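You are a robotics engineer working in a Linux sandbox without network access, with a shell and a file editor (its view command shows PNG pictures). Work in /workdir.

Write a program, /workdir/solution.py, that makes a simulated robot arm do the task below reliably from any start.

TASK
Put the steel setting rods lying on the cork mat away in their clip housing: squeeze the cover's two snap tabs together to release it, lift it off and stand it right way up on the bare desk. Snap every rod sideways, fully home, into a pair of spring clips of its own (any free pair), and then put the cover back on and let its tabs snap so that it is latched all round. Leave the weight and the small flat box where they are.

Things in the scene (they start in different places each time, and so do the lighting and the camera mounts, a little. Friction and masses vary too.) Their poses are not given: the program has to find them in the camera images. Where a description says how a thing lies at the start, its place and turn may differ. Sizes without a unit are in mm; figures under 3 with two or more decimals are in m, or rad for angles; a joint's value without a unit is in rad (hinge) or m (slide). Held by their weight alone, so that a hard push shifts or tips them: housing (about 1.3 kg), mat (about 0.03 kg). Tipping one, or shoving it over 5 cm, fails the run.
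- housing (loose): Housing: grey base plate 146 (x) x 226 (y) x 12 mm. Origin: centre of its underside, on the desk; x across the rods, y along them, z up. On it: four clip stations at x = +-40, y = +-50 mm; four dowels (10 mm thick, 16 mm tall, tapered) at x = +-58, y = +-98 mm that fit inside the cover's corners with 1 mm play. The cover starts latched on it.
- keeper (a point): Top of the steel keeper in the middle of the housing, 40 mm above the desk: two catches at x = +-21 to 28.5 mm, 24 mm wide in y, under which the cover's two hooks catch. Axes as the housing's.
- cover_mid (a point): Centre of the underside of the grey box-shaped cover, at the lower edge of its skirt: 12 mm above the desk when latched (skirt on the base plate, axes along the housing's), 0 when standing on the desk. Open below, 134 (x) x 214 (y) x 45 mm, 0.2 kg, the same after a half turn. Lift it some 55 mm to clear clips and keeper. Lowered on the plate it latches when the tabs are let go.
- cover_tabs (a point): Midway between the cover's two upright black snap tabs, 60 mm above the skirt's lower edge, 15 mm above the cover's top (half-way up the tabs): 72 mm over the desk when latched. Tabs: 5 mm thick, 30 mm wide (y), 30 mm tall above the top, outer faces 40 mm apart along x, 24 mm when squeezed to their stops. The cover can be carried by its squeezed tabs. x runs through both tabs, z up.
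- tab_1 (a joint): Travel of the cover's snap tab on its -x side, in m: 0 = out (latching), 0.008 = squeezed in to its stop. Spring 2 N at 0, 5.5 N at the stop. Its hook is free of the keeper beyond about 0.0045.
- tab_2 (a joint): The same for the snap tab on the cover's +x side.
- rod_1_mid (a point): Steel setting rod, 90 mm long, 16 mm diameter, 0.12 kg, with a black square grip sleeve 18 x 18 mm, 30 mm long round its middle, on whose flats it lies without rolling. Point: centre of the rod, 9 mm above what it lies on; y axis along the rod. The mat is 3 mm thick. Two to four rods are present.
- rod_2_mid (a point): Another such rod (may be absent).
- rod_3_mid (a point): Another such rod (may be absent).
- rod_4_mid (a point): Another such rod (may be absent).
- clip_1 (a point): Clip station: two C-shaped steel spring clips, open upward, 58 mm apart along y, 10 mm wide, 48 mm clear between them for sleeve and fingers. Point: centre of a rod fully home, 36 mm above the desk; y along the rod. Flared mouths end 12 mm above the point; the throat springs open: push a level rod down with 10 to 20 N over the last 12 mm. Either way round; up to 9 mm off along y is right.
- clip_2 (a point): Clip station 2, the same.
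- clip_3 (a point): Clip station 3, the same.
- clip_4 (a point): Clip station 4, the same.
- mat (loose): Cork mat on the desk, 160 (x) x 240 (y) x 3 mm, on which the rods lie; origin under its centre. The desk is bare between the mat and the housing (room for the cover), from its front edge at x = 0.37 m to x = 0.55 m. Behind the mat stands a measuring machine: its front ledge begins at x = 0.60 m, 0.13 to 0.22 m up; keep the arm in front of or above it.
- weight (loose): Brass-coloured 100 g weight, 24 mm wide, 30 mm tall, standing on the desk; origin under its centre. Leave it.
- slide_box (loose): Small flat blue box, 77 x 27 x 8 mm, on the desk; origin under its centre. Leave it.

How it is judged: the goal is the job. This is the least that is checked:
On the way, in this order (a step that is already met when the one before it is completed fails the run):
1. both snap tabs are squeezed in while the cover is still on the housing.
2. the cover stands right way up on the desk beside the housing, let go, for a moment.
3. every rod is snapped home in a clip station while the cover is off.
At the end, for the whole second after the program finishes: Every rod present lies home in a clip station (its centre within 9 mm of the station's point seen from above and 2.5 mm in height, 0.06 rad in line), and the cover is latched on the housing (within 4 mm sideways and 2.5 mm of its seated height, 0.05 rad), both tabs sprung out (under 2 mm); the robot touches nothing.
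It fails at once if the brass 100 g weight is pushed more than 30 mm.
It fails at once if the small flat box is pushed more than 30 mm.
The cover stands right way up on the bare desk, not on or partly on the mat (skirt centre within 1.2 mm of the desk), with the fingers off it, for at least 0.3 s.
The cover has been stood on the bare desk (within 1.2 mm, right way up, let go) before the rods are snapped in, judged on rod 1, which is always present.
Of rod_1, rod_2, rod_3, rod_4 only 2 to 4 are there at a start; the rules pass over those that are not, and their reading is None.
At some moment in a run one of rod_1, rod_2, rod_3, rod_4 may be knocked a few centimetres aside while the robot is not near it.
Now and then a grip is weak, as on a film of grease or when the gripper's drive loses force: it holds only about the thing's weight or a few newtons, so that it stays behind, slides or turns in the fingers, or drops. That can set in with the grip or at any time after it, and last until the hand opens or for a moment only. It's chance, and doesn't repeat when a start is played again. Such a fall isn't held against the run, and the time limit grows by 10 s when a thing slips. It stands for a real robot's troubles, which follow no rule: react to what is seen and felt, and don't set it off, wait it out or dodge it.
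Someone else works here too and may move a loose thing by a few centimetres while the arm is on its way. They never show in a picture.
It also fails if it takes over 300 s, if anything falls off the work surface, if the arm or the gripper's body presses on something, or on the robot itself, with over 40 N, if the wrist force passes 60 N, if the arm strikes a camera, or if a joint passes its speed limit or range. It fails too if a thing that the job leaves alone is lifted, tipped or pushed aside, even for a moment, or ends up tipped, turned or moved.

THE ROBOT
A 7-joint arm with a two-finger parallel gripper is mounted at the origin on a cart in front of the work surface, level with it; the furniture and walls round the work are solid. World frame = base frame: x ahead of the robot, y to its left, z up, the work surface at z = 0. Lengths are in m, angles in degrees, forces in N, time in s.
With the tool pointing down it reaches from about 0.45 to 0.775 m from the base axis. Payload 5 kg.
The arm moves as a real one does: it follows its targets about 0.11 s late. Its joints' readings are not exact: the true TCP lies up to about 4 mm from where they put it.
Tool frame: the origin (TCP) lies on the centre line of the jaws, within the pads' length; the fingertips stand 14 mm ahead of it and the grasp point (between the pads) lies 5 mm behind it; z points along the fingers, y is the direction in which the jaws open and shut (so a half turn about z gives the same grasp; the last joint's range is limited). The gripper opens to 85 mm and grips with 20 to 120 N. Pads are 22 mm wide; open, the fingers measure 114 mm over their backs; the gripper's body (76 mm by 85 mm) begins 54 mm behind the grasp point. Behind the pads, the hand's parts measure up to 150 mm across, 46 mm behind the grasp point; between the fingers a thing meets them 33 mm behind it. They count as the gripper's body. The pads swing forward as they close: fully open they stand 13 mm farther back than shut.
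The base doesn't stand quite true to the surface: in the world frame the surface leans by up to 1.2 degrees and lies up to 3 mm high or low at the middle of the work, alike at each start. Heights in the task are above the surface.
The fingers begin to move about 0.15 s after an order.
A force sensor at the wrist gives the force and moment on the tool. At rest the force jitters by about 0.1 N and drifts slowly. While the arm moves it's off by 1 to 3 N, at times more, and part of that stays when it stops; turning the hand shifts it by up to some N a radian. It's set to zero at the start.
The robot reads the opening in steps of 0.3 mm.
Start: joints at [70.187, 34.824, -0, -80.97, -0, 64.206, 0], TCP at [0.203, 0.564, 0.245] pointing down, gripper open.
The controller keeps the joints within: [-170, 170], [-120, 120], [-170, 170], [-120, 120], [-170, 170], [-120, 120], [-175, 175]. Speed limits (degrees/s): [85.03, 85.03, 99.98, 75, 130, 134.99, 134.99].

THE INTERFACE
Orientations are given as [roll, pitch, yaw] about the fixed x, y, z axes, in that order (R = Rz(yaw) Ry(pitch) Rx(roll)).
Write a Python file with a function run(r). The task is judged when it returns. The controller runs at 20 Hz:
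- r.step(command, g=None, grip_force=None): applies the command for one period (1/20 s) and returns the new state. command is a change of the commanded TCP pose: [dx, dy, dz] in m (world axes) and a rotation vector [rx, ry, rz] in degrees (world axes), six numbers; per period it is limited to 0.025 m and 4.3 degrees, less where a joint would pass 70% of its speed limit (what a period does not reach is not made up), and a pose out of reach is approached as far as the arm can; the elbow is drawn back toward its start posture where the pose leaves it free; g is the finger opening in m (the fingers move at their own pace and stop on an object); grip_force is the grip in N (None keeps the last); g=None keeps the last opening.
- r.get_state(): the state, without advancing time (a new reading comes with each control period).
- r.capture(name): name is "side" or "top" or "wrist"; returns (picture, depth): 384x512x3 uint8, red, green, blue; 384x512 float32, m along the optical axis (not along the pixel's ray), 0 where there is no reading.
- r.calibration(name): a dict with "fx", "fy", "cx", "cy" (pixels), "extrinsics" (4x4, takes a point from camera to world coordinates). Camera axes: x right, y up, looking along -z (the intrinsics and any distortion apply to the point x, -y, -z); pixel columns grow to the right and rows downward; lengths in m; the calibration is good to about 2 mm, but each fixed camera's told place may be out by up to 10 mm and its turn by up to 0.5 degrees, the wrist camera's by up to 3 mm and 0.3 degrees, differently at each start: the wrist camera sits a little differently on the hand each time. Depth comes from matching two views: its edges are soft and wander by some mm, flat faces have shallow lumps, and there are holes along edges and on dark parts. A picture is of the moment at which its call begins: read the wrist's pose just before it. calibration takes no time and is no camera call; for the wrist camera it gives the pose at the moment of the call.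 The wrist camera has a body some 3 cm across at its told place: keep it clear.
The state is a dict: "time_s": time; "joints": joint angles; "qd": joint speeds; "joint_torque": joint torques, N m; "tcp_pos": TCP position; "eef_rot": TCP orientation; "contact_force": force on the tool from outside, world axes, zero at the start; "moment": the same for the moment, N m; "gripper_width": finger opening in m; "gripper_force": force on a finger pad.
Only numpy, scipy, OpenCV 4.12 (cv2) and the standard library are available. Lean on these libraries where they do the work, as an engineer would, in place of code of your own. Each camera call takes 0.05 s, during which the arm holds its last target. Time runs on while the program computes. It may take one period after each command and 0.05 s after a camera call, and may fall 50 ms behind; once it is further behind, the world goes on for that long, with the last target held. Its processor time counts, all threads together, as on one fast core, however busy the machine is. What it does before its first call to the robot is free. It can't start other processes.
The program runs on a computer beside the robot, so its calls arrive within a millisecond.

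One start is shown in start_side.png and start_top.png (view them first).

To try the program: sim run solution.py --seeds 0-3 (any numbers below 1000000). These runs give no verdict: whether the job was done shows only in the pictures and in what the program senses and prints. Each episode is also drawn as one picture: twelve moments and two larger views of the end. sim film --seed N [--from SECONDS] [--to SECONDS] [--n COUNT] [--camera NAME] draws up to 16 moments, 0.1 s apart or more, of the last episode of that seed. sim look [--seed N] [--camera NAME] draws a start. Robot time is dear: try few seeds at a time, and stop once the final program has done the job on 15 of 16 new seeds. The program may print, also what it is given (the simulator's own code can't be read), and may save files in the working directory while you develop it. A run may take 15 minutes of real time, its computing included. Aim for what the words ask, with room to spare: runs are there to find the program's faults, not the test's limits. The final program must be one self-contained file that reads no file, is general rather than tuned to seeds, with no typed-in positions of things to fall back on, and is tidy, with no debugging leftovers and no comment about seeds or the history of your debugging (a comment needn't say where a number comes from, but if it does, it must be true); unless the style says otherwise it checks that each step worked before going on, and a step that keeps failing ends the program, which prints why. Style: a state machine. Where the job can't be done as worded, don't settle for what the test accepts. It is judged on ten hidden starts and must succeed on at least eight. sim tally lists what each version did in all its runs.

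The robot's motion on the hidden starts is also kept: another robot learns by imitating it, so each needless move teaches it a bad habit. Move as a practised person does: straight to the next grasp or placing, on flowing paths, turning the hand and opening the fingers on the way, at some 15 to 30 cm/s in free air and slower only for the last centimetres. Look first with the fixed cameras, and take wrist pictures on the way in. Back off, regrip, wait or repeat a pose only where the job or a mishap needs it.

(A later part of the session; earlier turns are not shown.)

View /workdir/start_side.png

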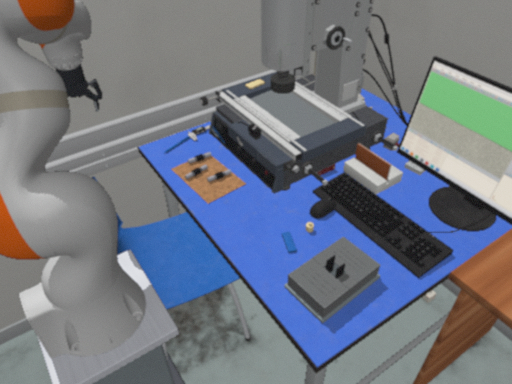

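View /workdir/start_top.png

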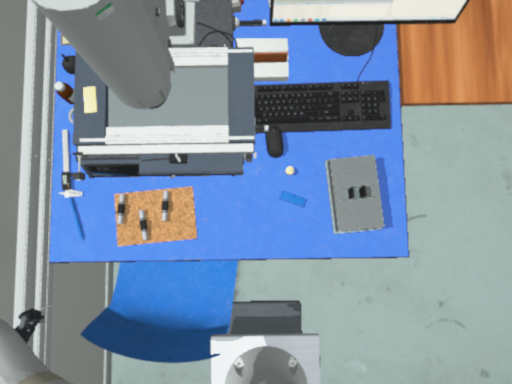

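```bash
cd /workdir; cat > dev/ex1.py <<'E'
import numpy as np, pickle, cv2
from scipy.spatial.transform import Rotation as Rot
def rot(yaw,tilt): return Rot.from_euler('ZYX',[yaw,-tilt,180],degrees=True)
def run(r):
    s=r.get_state(); cur=np.r_[s['tcp_pos'],s['eef_rot'][2],0.]; log=[]; fr=[]
    st={'s':s}
    def step(q,**k):
        d=np.r_[q[:3]-cur[:3],(rot(*q[3:])*rot(*cur[3:]).inv()).as_rotvec(degrees=True)]
        st['s']=r.step(d,**k); cur[:]=q; log.append((cur.copy(),st['s']))
    def snap(tag,n='wrist'):
        s=r.get_state();c=r.calibration(n); im,dp=r.capture(n); fr.append((tag,n,im,dp,c,s)); log.append((cur.copy(),r.get_state()))
    def go(q,T,tag=None,**k):
        a=cur.copy(); n=int(T*20)
        for i in range(1,n+1):
            t=i/n; step(a+(np.array(q)-a)*(.5-.5*np.cos(np.pi*t)),**k)
            if tag and i%10==0: snap(tag)
    def wait(T,**k): go(cur.copy(),T,**k)
    snap('start')
    go([.46,.28,.2,0,0],2,'in')
    H=np.array([.555,-.30]); yaw=-18.
    go([*H,.2,yaw,0],3.5,'in'); wait(.5); snap('h2')
    go([*H,.13,yaw,0],1); wait(.5); snap('h13')
    _,_,im,dp,c,_=fr[-2];E=c['extrinsics'];v,u=np.mgrid[:384,:512]
    P=np.stack([(u-c['cx'])/c['fx']*dp,-(v-c['cy'])/c['fy']*dp,-dp],-1)@E[:3,:3].T+E[:3,3]
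    m=(P[...,2]>.048)&(P[...,2]<.066)&(np.linalg.norm(P[...,:2]-H,axis=-1)<.14)
    rc=cv2.minAreaRect(P[m][:,:2].astype('f4'));print(rc,np.median(P[m][:,2]))
    m=(P[...,2]>.075)&(P[...,2]<.1)&(np.linalg.norm(P[...,:2]-H,axis=-1)<.05)
    rt=cv2.minAreaRect(P[m][:,:2].astype('f4'));print(rt)
    H=np.array(rt[0]);yaw=(rc[2]+45)%90-45
    go([*H,.12,yaw,0],.5,g=.06); go([*H,.076,yaw,0],1); wait(.3);snap('pre')
    wait(1.2,g=0.,grip_force=40);snap('grip')
    go([*H,.15,yaw,0],1.2);snap('lift');snap('lift','side');snap('lift','top')
    go([.487,.08,.15,0,0],2.5,'carry'); go([.487,.08,.07,0,0],1)
    f0=st['s']['contact_force'][2]
    while st['s']['contact_force'][2]-f0<8 and cur[2]>.05: step(cur-[0,0,.0004,0,0])
    wait(.4); wait(.8,g=.06); go([.487,.08,.15,0,0],1);snap('cov')
    go([.52,.26,.15,0,15],1.5,g=.045);wait(.4);snap('rods');go([.53,.26,.08,0,15],1);wait(.3);snap('rods');snap('o','top');snap('o','side')
    go([.5,.26,.15,0,0],1)
    go([*H,.15,yaw,0],3,'toh');wait(.4);snap('open');snap('o','top');snap('o','side')
    go([*H,.09,yaw,15],1);wait(.4);snap('open')
    pickle.dump((log,fr),open('/workdir/dev/e1.pkl','wb'))
E
sim run dev/ex1.py --seeds 0-0; cat > dev/v4.py <<'E'
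import pickle,numpy as np,cv2
log,fr=pickle.load(open('dev/e1.pkl','rb'))
ims=[]
for i,(tag,n,im,dp,c,s) in enumerate(fr):
    a=im[:,:,::-1].copy();cv2.putText(a,f'{i} {tag} {s["time_s"]:.1f}',(5,25),0,.8,(0,255,255),2);ims.append(a)
while len(ims)%20: ims.append(0*a)
for j in range(len(ims)//20):
  cv2.imwrite(f'dev/a{j}.png',np.vstack([np.hstack(ims[i:i+4]) for i in range(j*20,j*20+20,4)]))
print(len(fr))
np.set_printoptions(precision=2,suppress=True,linewidth=200)
for q,s in log[::4]: print(f"{s['time_s']:.2f}",q[:3]*1000,(s['tcp_pos']-q[:3])*1000,s['contact_force'],s['moment'],round(s['gripper_width']*1000,1),round(s['gripper_force'],1))
E
python3 dev/v4.py; ls pics
```

View /workdir/dev/a0.png

View /workdir/dev/a1.png

```text
seed 0: ran (30.89 s, 0.09 s of it while the program computed)
  peaks (forces smoothed over 0.04 s; joint_speed as a share of its limit): {'wrist_N': 37.88, 'joint_speed': 0.35}
  printed:
    ((0.5463650822639465, -0.3059026002883911), (0.18182925879955292, 0.2249455451965332), 73.56501770019531) 0.06259912658574757
    ((0.5477611422538757, -0.30787530541419983), (0.04346761852502823, 0.034379761666059494), 71.61492919921875)
seed 0 drawn, picture: /workdir/pics/film_9_0.png
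1 run
39
0.05 [203.36 564.5  245.34] [-0.   -0.01 -0.01] [-0.03  0.01  0.02] [ 0. -0. -0.] 85.5 0.0
0.25 [209.64 557.54 244.23] [-4.34  4.59  0.63] [-0.6   0.8  -0.12] [0.03 0.04 0.  ] 85.5 0.0
0.45 [227.87 537.34 241.01] [-9.93 10.99  1.73] [-0.18  0.88  0.75] [0.03 0.04 0.  ] 85.5 0.0
0.65 [248.34 514.64 237.39] [-9.28 10.48  1.71] [-0.07  1.06  0.09] [ 0.01 -0.   -0.  ] 85.5 0.0
0.85 [282.57 476.69 231.34] [-17.15  19.26   3.04] [ 0.36 -0.87  0.27] [ 0.02 -0.   -0.  ] 85.5 0.0
1.05 [321.61 433.41 224.45] [-19.1   21.52   3.39] [0.8  0.04 0.5 ] [-0.01 -0.03 -0.01] 85.5 0.0
1.25 [351.75 400.   219.12] [-17.04  19.12   3.07] [-1.37  1.93  0.42] [ 0.11  0.08 -0.  ] 85.5 0.0
1.45 [389.94 357.67 212.38] [-18.08  20.38   3.19] [ 1.73 -2.48 -0.08] [-0.05 -0.06 -0.01] 85.5 0.0
1.65 [422.42 321.66 206.64] [-15.05  16.89   2.66] [ 2.46 -1.22  1.12] [-0.07 -0.09 -0.02] 85.5 0.0
1.85 [441.09 300.96 203.34] [-11.25  12.54   1.96] [ 2.29 -1.67 -0.42] [-0.05 -0.06 -0.02] 85.5 0.0
2.05 [456.45 283.93 200.63] [-6.37  7.02  1.12] [ 3.57 -2.48 -0.01] [-0.11 -0.1  -0.02] 85.5 0.0
2.25 [460. 280. 200.] [-0.73  0.76  0.14] [ 2.63 -2.63  0.12] [-0.11 -0.09 -0.03] 85.5 0.0
2.45 [460.76 275.34 200.  ] [-0.56  3.13 -0.04] [ 1.82 -1.23 -0.23] [-0.05 -0.06 -0.02] 85.5 0.0
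2.65 [463.03 261.51 200.  ] [-1.26  7.54 -0.03] [ 2.27 -1.55  0.05] [-0.04 -0.07 -0.02] 85.5 0.0
2.85 [465.67 245.37 200.  ] [-1.17  7.5   0.03] [ 2.15 -2.19  0.23] [-0.06 -0.07 -0.02] 85.5 0.0
3.05 [470.36 216.73 200.  ] [-2.37 14.64 -0.03] [ 1.8  -2.24  0.78] [-0.05 -0.07 -0.03] 85.5 0.0
3.25 [476.25 180.8  200.  ] [-2.86 18.07 -0.01] [ 2.09 -2.04  0.31] [-0.06 -0.06 -0.03] 85.5 0.0
3.45 [481.33 149.76 200.  ] [-2.84 17.97 -0.  ] [1.25 0.27 0.59] [ 0.06 -0.04 -0.02] 85.5 0.0
3.65 [488.83 103.98 200.  ] [-3.55 22.72 -0.  ] [ 1.41 -2.12 -0.67] [-0.06 -0.06 -0.03] 85.5 0.0
3.85 [496.93  54.53 200.  ] [-3.78 24.38 -0.  ] [ 2.97 -2.31  0.17] [-0.07 -0.06 -0.02] 85.5 0.0
4.05 [503.24  16.   200.  ] [-3.82 24.24 -0.05] [ 2.12 -1.2   0.3 ] [-0.01 -0.05 -0.02] 85.5 0.0
4.25 [511.76 -36.   200.  ] [-3.91 25.39  0.  ] [ 2.08 -3.39  0.66] [-0.08 -0.07 -0.03] 85.5 0.0
4.45 [518.07 -74.53 200.  ] [-1.84 12.53 -0.02] [ 3.48 -6.49 -0.93] [-0.33 -0.12 -0.03] 85.5 0.0
4.65 [ 526.17 -123.98  200.  ] [-3.69 23.7  -0.08] [ 2.67 -2.45 -0.41] [-0.08 -0.06 -0.03] 85.5 0.0
4.85 [ 533.67 -169.76  200.  ] [-3.41 21.95  0.  ] [ 2.3  -3.65 -0.45] [-0.11 -0.07 -0.03] 85.5 0.0
5.05 [ 538.75 -200.8   200.  ] [-2.15 13.23  0.08] [ 1.84 -3.27 -0.12] [-0.11 -0.07 -0.03] 85.5 0.0
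5.25 [ 544.64 -236.73  200.  ] [-2.61 16.88  0.01] [ 2.16 -4.44  0.48] [-0.11 -0.07 -0.03] 85.5 0.0
5.45 [ 549.33 -265.37  200.  ] [-2.09 13.23  0.01] [ 1.79 -3.35  0.22] [-0.12 -0.07 -0.03] 85.5 0.0
5.65 [ 551.97 -281.51  200.  ] [-1.44  8.75 -0.05] [ 1.55 -1.84  0.32] [-0.05 -0.06 -0.03] 85.5 0.0
5.85 [ 554.24 -295.34  200.  ] [-0.98  5.89 -0.04] [ 2.27 -3.56 -0.21] [-0.13 -0.07 -0.03] 85.5 0.0
6.05 [ 555. -300.  200.] [-0.28  1.34 -0.02] [ 2.12 -3.33  0.04] [-0.13 -0.07 -0.03] 85.5 0.0
6.25 [ 555. -300.  200.] [ 0.   -0.05 -0.02] [ 2.03 -2.77 -0.07] [-0.1  -0.07 -0.03] 85.5 0.0
6.45 [ 555. -300.  200.] [ 0.04 -0.01  0.03] [ 2.03 -2.74 -0.09] [-0.1  -0.07 -0.03] 85.5 0.0
6.65 [ 555. -300.  200.] [ 0.   -0.02 -0.03] [ 2.06 -2.78 -0.19] [-0.1  -0.07 -0.03] 85.5 0.0
6.85 [ 555.   -300.    193.32] [ 0.05 -0.09  4.5 ] [ 2.46 -2.93  1.03] [-0.1  -0.07 -0.03] 85.5 0.0
7.05 [ 555.   -300.    175.82] [ 0.04 -0.06  9.24] [ 2.08 -3.34  0.85] [-0.1  -0.06 -0.03] 85.5 0.0
7.25 [ 555.   -300.    154.18] [ 0.08 -0.05 10.55] [ 1.83 -2.53 -0.57] [-0.11 -0.07 -0.03] 85.5 0.0
7.45 [ 555.   -300.    136.68] [-0.05 -0.03  7.71] [ 1.79 -2.21 -0.4 ] [-0.11 -0.07 -0.03] 85.5 0.0
7.65 [ 555. -300.  130.] [-0.09 -0.    1.98] [ 1.76 -3.   -0.8 ] [-0.1  -0.07 -0.03] 85.5 0.0
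7.85 [ 555. -300.  130.] [-0.   -0.01  0.01] [ 2.13 -2.83 -0.07] [-0.1  -0.07 -0.03] 85.5 0.0
8.05 [ 555. -300.  130.] [-0.02 -0.03 -0.02] [ 2.17 -2.7  -0.13] [-0.11 -0.07 -0.03] 85.5 0.0
8.25 [ 554.82 -300.19  129.76] [0.17 0.18 0.19] [ 2.22 -2.82  0.13] [-0.09 -0.08 -0.03] 85.5 0.0
8.45 [ 551.38 -303.94  125.  ] [2.03 2.1  2.7 ] [ 1.77 -2.74  0.47] [-0.09 -0.08 -0.03] 73.2 0.0
8.65 [ 547.94 -307.68  120.24] [1.32 1.39 1.89] [ 1.85 -3.86 -0.74] [-0.11 -0.06 -0.04] 60.0 0.0
8.85 [ 547.76 -307.88  117.6 ] [ 0.03 -0.02  1.89] [ 1.87 -2.7   0.14] [-0.11 -0.07 -0.03] 60.0 0.0
9.05 [ 547.76 -307.88  107.99] [ 0.08 -0.03  5.23] [ 1.61 -3.29  0.55] [-0.1  -0.06 -0.03] 60.0 0.0
9.25 [ 547.76 -307.88   94.56] [ 0.03 -0.05  6.65] [ 2.1  -2.88  0.21] [-0.1  -0.07 -0.03] 60.0 0.0
9.45 [ 547.76 -307.88   82.44] [ 0.05 -0.02  5.56] [ 2.07 -2.76  0.21] [-0.1  -0.07 -0.03] 60.0 0.0
9.65 [ 547.76 -307.88   76.27] [-0.05 -0.02  2.26] [ 2.37 -3.23 -0.23] [-0.1  -0.07 -0.03] 60.0 0.0
9.85 [ 547.76 -307.88   76.  ] [-0.02 -0.04  0.06] [ 2.13 -2.9   0.11] [-0.1  -0.07 -0.03] 60.0 0.0
10.05 [ 547.76 -307.88   76.  ] [ 0.   -0.07  0.01] [ 2.04 -2.98  0.02] [-0.11 -0.07 -0.03] 60.0 0.0
10.25 [ 547.76 -307.88   76.  ] [-0.   -0.04  0.01] [ 1.99 -2.96  0.09] [-0.1  -0.07 -0.03] 54.2 0.0
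10.45 [ 547.76 -307.88   76.  ] [0.16 0.   0.26] [ 2.02 11.09 26.08] [ 3.07 -0.37 -0.07] 24.4 12.6
10.65 [ 547.76 -307.88   76.  ] [0.5  0.23 0.91] [-1.65  4.86 28.32] [ 1.44  0.78 -0.06] 19.8 38.7
10.85 [ 547.76 -307.88   76.  ] [0.48 0.23 0.87] [-1.7   4.83 28.16] [ 1.44  0.78 -0.06] 19.8 38.7
11.05 [ 547.76 -307.88   76.  ] [0.5  0.13 0.91] [-1.66  4.83 28.14] [ 1.44  0.78 -0.05] 19.8 38.6
11.25 [ 547.76 -307.88   76.  ] [0.47 0.17 0.89] [-1.66  4.76 28.14] [ 1.44  0.78 -0.06] 19.8 38.6
11.45 [ 547.76 -307.88   78.82] [ 0.38  0.23 -1.63] [3.12 1.95 4.22] [ 0.84 -0.27 -0.06] 19.2 38.9
11.65 [ 547.76 -307.88   90.48] [-0.08  0.26 -6.58] [ 2.75 -1.25 -2.32] [ 0.3  -0.18 -0.06] 19.2 39.1
11.85 [ 547.76 -307.88  108.17] [-0.08 -0.02 -9.09] [ 1.74 -3.34 -1.81] [-0.11 -0.06 -0.03] 19.2 39.1
12.05 [ 547.76 -307.88  127.16] [-0.03 -0.03 -9.21] [ 2.06 -2.63 -2.59] [-0.11 -0.06 -0.03] 19.2 39.1
12.25 [ 547.76 -307.88  142.35] [-0.03 -0.07 -6.9 ] [ 2.13 -2.23 -1.6 ] [-0.1  -0.06 -0.03] 19.2 39.1
12.45 [ 547.76 -307.88  149.68] [-0.03 -0.02 -2.78] [ 1.51 -2.72 -1.06] [-0.1  -0.06 -0.03] 19.2 39.1
12.65 [ 547.76 -307.88  150.  ] [-0.05 -0.07 -0.14] [ 2.17 -2.76 -1.87] [-0.11 -0.07 -0.03] 19.2 39.1
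12.85 [ 546.81 -301.78  150.  ] [ 0.51 -4.12 -0.13] [ 1.88 -3.55 -1.9 ] [-0.15 -0.06 -0.03] 19.2 39.1
13.05 [ 544.   -283.89  150.  ] [ 1.46 -9.8  -0.13] [ 2.23 -3.96 -1.76] [-0.15 -0.07 -0.03] 19.2 39.1
13.25 [ 540.79 -263.37  150.  ] [ 1.57 -9.43 -0.09] [ 2.39 -2.85 -2.07] [-0.11 -0.08 -0.04] 19.2 39.1
13.45 [ 535.24 -227.93  150.  ] [  2.8  -18.07  -0.1 ] [ 2.04 -2.43 -0.82] [-0.13 -0.06 -0.03] 19.2 39.1
13.65 [ 528.56 -185.33  150.  ] [  3.41 -21.3   -0.12] [ 1.47 -3.13 -2.27] [-0.13 -0.07 -0.03] 19.2 39.1
13.85 [ 523.07 -150.28  150.  ] [  3.23 -20.19  -0.02] [ 1.79 -5.76 -1.56] [-0.31 -0.09 -0.04] 19.2 39.1
14.05 [ 515.47 -101.76  150.  ] [  3.83 -23.63  -0.09] [ 1.61 -2.   -1.81] [-0.09 -0.06 -0.03] 19.2 39.1
14.25 [507.99 -54.01 150.  ] [  3.73 -23.03  -0.08] [ 2.36 -2.69 -2.3 ] [-0.07 -0.07 -0.03] 19.2 39.1
14.45 [502.74 -20.51 150.  ] [  3.29 -20.84  -0.07] [ 2.17 -3.02 -2.55] [-0.15 -0.07 -0.03] 19.2 39.1
14.65 [496.58  18.82 150.  ] [  2.91 -18.65  -0.09] [ -1.62 -10.72  -1.08] [-1.98  0.69 -0.81] 19.2 41.0
14.85 [492.8   42.96 150.  ] [ 1.09 -7.81 -0.11] [ 2.01  1.71 -1.75] [ 0.18 -0.02 -0.  ] 18.9 40.0
15.05 [489.13  66.38 150.  ] [  1.6  -10.32  -0.07] [ 1.55 -2.25 -1.39] [-0.05 -0.05 -0.02] 18.9 40.0
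15.25 [487.24  78.47 150.  ] [ 0.67 -4.83 -0.08] [ 2.09 -1.1  -2.07] [-0.03 -0.05 -0.02] 18.9 40.0
15.45 [487.    80.   149.51] [-0.02 -0.29  0.4 ] [ 2.12 -1.73 -1.65] [-0.06 -0.06 -0.02] 18.9 40.0
15.65 [487.    80.   138.28] [ 0.03 -0.03  6.68] [ 2.63 -2.75 -1.27] [-0.07 -0.06 -0.02] 18.9 40.0
15.85 [487.    80.   116.26] [ 0.08 -0.   11.32] [ 2.3  -1.96 -1.59] [-0.08 -0.06 -0.02] 18.9 40.0
16.05 [487.    80.    91.84] [ 0.02 -0.06 11.6 ] [ 2.27 -2.77 -1.95] [-0.07 -0.06 -0.02] 18.9 40.0
16.25 [487.    80.    74.36] [-0.12 -0.01  7.41] [ 2.32 -2.59 -2.57] [-0.08 -0.06 -0.02] 18.9 40.0
16.45 [487.   80.   69.6] [-0.16 -0.07  1.26] [ 1.66 -2.3  -2.53] [-0.08 -0.06 -0.02] 18.9 40.0
16.65 [487.  80.  68.] [-0.04 -0.07  0.73] [ 2.06 -2.07 -1.88] [-0.07 -0.06 -0.02] 18.9 40.0
16.85 [487.   80.   66.4] [-0.05 -0.03  0.75] [ 2.13 -2.08 -1.82] [-0.08 -0.06 -0.02] 18.9 40.0
17.05 [487.   80.   64.8] [-0.02 -0.01  0.74] [ 2.19 -2.31 -1.79] [-0.07 -0.06 -0.02] 18.9 40.0
17.25 [487.   80.   63.2] [-0.02 -0.06  0.73] [ 1.87 -2.11 -1.75] [-0.08 -0.06 -0.03] 18.9 40.0
17.45 [487.   80.   61.6] [-0.06 -0.07  0.7 ] [ 1.95 -2.18 -1.99] [-0.08 -0.06 -0.03] 18.9 40.0
17.65 [487.   80.   60.8] [ 0.06 -0.01  0.6 ] [-5.93 -3.13 35.52] [-0.3   1.7  -0.02] 18.9 45.3
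17.85 [487.   80.   60.8] [0.08 0.02 0.6 ] [-6.59 -3.17 36.56] [-0.33  1.84 -0.02] 18.9 45.5
18.05 [487.   80.   60.8] [0.08 0.01 0.61] [-6.55 -3.22 36.8 ] [-0.33  1.85 -0.02] 18.9 45.5
18.25 [487.   80.   60.8] [-0.01 -0.05 -0.01] [ 1.8  -2.32 -1.95] [-0.09 -0.06 -0.03] 39.9 1.8
18.45 [487.   80.   60.8] [ 0.01 -0.   -0.  ] [ 1.93 -2.22 -0.13] [-0.08 -0.06 -0.02] 60.0 0.0
18.65 [487.   80.   60.8] [ 0.01 -0.06 -0.01] [ 2.02 -2.17 -0.17] [-0.08 -0.07 -0.02] 60.0 0.0
18.85 [487.    80.    62.98] [-0.04 -0.11 -1.98] [ 1.92 -2.04 -0.7 ] [-0.08 -0.07 -0.02] 60.0 0.0
19.05 [487.    80.    79.18] [-0.09 -0.   -9.19] [ 1.86 -2.39 -0.73] [-0.08 -0.08 -0.03] 60.0 0.0
19.25 [487.   80.  105.4] [  0.01  -0.02 -13.26] [ 0.8  -2.15 -0.27] [-0.07 -0.07 -0.03] 60.0 0.0
19.45 [487.    80.   131.62] [  0.06  -0.06 -12.3 ] [ 1.47 -1.47  0.34] [-0.08 -0.07 -0.02] 60.0 0.0
19.65 [487.    80.   147.82] [ 0.06 -0.02 -6.62] [ 2.11 -1.58  0.79] [-0.07 -0.07 -0.03] 60.0 0.0
19.85 [487.09  80.49 150.  ] [ 0.01 -0.49 -0.36] [ 1.9  -2.4   0.11] [-0.09 -0.07 -0.02] 60.0 0.0
20.05 [489.21  92.06 150.  ] [-1.21 -7.11 -0.02] [ 1.9  -3.35 -0.58] [-0.12 -0.06 -0.03] 46.8 0.0
20.25 [493.8 117.1 150. ] [ -2.3  -13.39   0.01] [ 1.83 -2.93 -0.03] [-0.11 -0.04 -0.03] 45.1 0.0
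20.45 [500.07 151.29 150.  ] [ -3.02 -17.4   -0.06] [ 1.51 -1.93  0.07] [-0.09  0.01 -0.03] 45.1 0.0
20.65 [506.93 188.71 150.  ] [ -3.19 -18.4   -0.02] [ 2.37 -2.66 -0.05] [-0.07  0.07 -0.04] 45.1 0.0
20.85 [513.2 222.9 150. ] [ -2.85 -16.21  -0.05] [ 2.22 -2.16  1.24] [-0.05  0.14 -0.03] 45.1 0.0
21.05 [517.79 247.94 150.  ] [ -2.04 -11.2   -0.06] [ 1.51 -1.49  0.56] [-0.03  0.18 -0.03] 45.1 0.0
21.25 [519.91 259.51 150.  ] [-0.85 -4.25 -0.03] [ 2.68 -1.28  0.83] [-0.02  0.21 -0.03] 45.1 0.0
21.45 [520. 260. 150.] [-0.1  -0.07 -0.07] [ 2.11 -1.96  0.71] [-0.05  0.21 -0.04] 45.1 0.0
21.65 [520. 260. 150.] [ 0.02 -0.03  0.01] [ 2.08 -1.88  0.66] [-0.06  0.21 -0.05] 45.1 0.0
21.85 [520.24 260.   148.29] [-0.23 -0.    1.49] [ 2.24 -2.04  1.4 ] [-0.06  0.21 -0.04] 45.1 0.0
22.05 [522.06 260.   135.57] [-0.93 -0.02  7.21] [ 1.84 -2.13  1.47] [-0.06  0.21 -0.05] 45.1 0.0
22.25 [525. 260. 115.] [-1.43 -0.01 10.38] [ 1.4  -2.25  1.3 ] [-0.06  0.22 -0.04] 45.1 0.0
22.45 [527.94 260.    94.43] [-1.33 -0.02  9.63] [ 1.98 -1.57  0.41] [-0.06  0.22 -0.05] 45.1 0.0
22.65 [529.76 260.    81.71] [-0.76 -0.07  5.18] [ 1.54 -2.1   0.3 ] [-0.06  0.22 -0.05] 45.1 0.0
22.85 [530. 260.  80.] [-0.12 -0.06  0.21] [ 2.3  -1.83  0.3 ] [-0.06  0.22 -0.04] 45.1 0.0
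23.05 [530. 260.  80.] [-0.01 -0.07 -0.03] [ 1.98 -1.96  0.87] [-0.06  0.22 -0.05] 45.1 0.0
23.25 [529.82 260.    80.43] [ 0.16 -0.08 -0.44] [ 2.07 -2.    0.57] [-0.06  0.22 -0.04] 45.1 0.0
23.45 [525.61 260.    90.25] [ 2.33 -0.04 -5.99] [ 1.56 -2.02  0.04] [-0.06  0.21 -0.04] 45.1 0.0
23.65 [517.35 260.   109.52] [  4.19  -0.09 -10.07] [ 1.49 -2.21 -0.46] [-0.06  0.14 -0.04] 45.1 0.0
23.85 [508.19 260.   130.89] [  4.44  -0.12 -10.36] [ 2.59 -1.46  0.89] [-0.07  0.05 -0.03] 45.1 0.0
24.05 [501.63 260.   146.19] [ 2.95 -0.03 -6.65] [ 1.53 -1.32  0.36] [-0.07 -0.03 -0.03] 45.1 0.0
24.25 [500.03 259.61 150.  ] [ 0.5   0.4  -0.86] [ 2.55 -1.84  0.72] [-0.06 -0.07 -0.02] 45.1 0.0
24.45 [500.81 250.33 150.  ] [-0.48  5.69 -0.02] [ 1.5  -1.68  0.25] [-0.04 -0.06 -0.03] 45.1 0.0
24.65 [502.6  229.05 150.  ] [-0.97 11.45 -0.04] [ 1.43 -1.18  0.1 ] [-0.03 -0.06 -0.02] 45.1 0.0
24.85 [504.56 205.77 150.  ] [-1.16 13.85 -0.02] [ 2.18  0.05 -0.42] [ 0.04 -0.06 -0.02] 45.1 0.0
25.05 [507.9  166.05 150.  ] [-1.63 20.2  -0.05] [ 2.17 -1.57 -0.47] [-0.04 -0.07 -0.03] 45.1 0.0
25.25 [511.94 118.03 150.  ] [-1.88 24.06 -0.  ] [ 3.15 -3.46  0.53] [-0.06 -0.07 -0.03] 45.1 0.0
25.45 [515.32  77.82 150.  ] [-1.99 25.46 -0.01] [ 1.58 -0.65 -0.39] [ 0.01 -0.06 -0.03] 45.1 0.0
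25.65 [520.14  20.48 150.  ] [-2.16 28.26 -0.02] [ 1.8  -2.08 -0.35] [-0.07 -0.07 -0.02] 45.1 0.0
25.85 [523.88 -23.94 150.  ] [-0.96 14.46 -0.01] [ 3.11 -8.45  0.42] [-0.37 -0.1  -0.03] 45.1 0.0
26.05 [528.85 -82.97 150.  ] [-2.14 28.47 -0.  ] [ 1.2  -3.07 -0.01] [-0.07 -0.07 -0.03] 45.1 0.0
26.25 [ 533.59 -139.43  150.  ] [-2.03 27.2  -0.  ] [ 1.73 -3.42  0.61] [-0.1  -0.07 -0.03] 45.1 0.0
26.45 [ 536.89 -178.58  150.  ] [-1.42 16.67 -0.  ] [ 2.02 -3.41 -0.04] [-0.11 -0.06 -0.03] 45.1 0.0
26.65 [ 540.77 -224.71  150.  ] [-1.67 21.77 -0.06] [ 2.08 -2.1   0.41] [-0.12 -0.07 -0.03] 45.1 0.0
26.85 [ 543.91 -262.07  150.  ] [-1.35 17.29  0.04] [ 0.55 -3.11 -0.4 ] [-0.13 -0.07 -0.03] 45.1 0.0
27.05 [ 545.7  -283.33  150.  ] [-0.95 11.52 -0.03] [ 1.76 -1.92  0.17] [-0.03 -0.07 -0.03] 45.1 0.0
27.25 [ 547.24 -301.67  150.  ] [-0.65  7.78 -0.03] [ 2.06 -3.9  -0.51] [-0.13 -0.07 -0.03] 45.1 0.0
27.45 [ 547.76 -307.88  150.  ] [-0.19  1.85 -0.02] [ 2.19 -3.43  0.34] [-0.13 -0.07 -0.03] 45.1 0.0
27.65 [ 547.76 -307.88  150.  ] [-0.01 -0.02 -0.02] [ 2.05 -2.75  0.04] [-0.1  -0.07 -0.02] 45.1 0.0
27.85 [ 547.76 -307.88  150.  ] [ 0.01 -0.03 -0.01] [ 1.93 -2.66  0.04] [-0.09 -0.07 -0.03] 45.1 0.0
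28.05 [ 547.76 -307.88  150.  ] [-0.01 -0.06 -0.03] [ 1.95 -2.7   0.09] [-0.09 -0.07 -0.04] 45.1 0.0
28.25 [ 547.76 -307.88  144.27] [ 0.13 -0.04  3.8 ] [ 2.13 -3.04  0.38] [-0.1  -0.07 -0.03] 45.1 0.0
28.45 [ 547.76 -307.88  129.27] [ 0.15 -0.09  7.84] [ 1.5  -3.18  0.7 ] [-0.09 -0.02 -0.04] 45.1 0.0
28.65 [ 547.76 -307.88  110.73] [ 0.13 -0.07  8.9 ] [ 2.43 -2.82  0.58] [-0.05  0.06 -0.04] 45.1 0.0
28.85 [ 547.76 -307.88   95.73] [-0.    0.    6.55] [ 1.61 -3.41  0.1 ] [-0.03  0.16 -0.04] 45.1 0.0
29.05 [ 547.76 -307.88   90.  ] [-0.16  0.02  1.68] [ 1.74 -2.51  0.25] [-0.01  0.22 -0.05] 45.1 0.0
29.25 [ 547.76 -307.88   90.  ] [-0.03 -0.03 -0.03] [ 1.87 -2.77  0.71] [-0.01  0.2  -0.05] 45.1 0.0
29.45 [ 547.76 -307.88   90.  ] [ 0.01 -0.01 -0.03] [ 1.94 -2.78  0.75] [-0.    0.2  -0.05] 45.1 0.0
film_9_0.png
```

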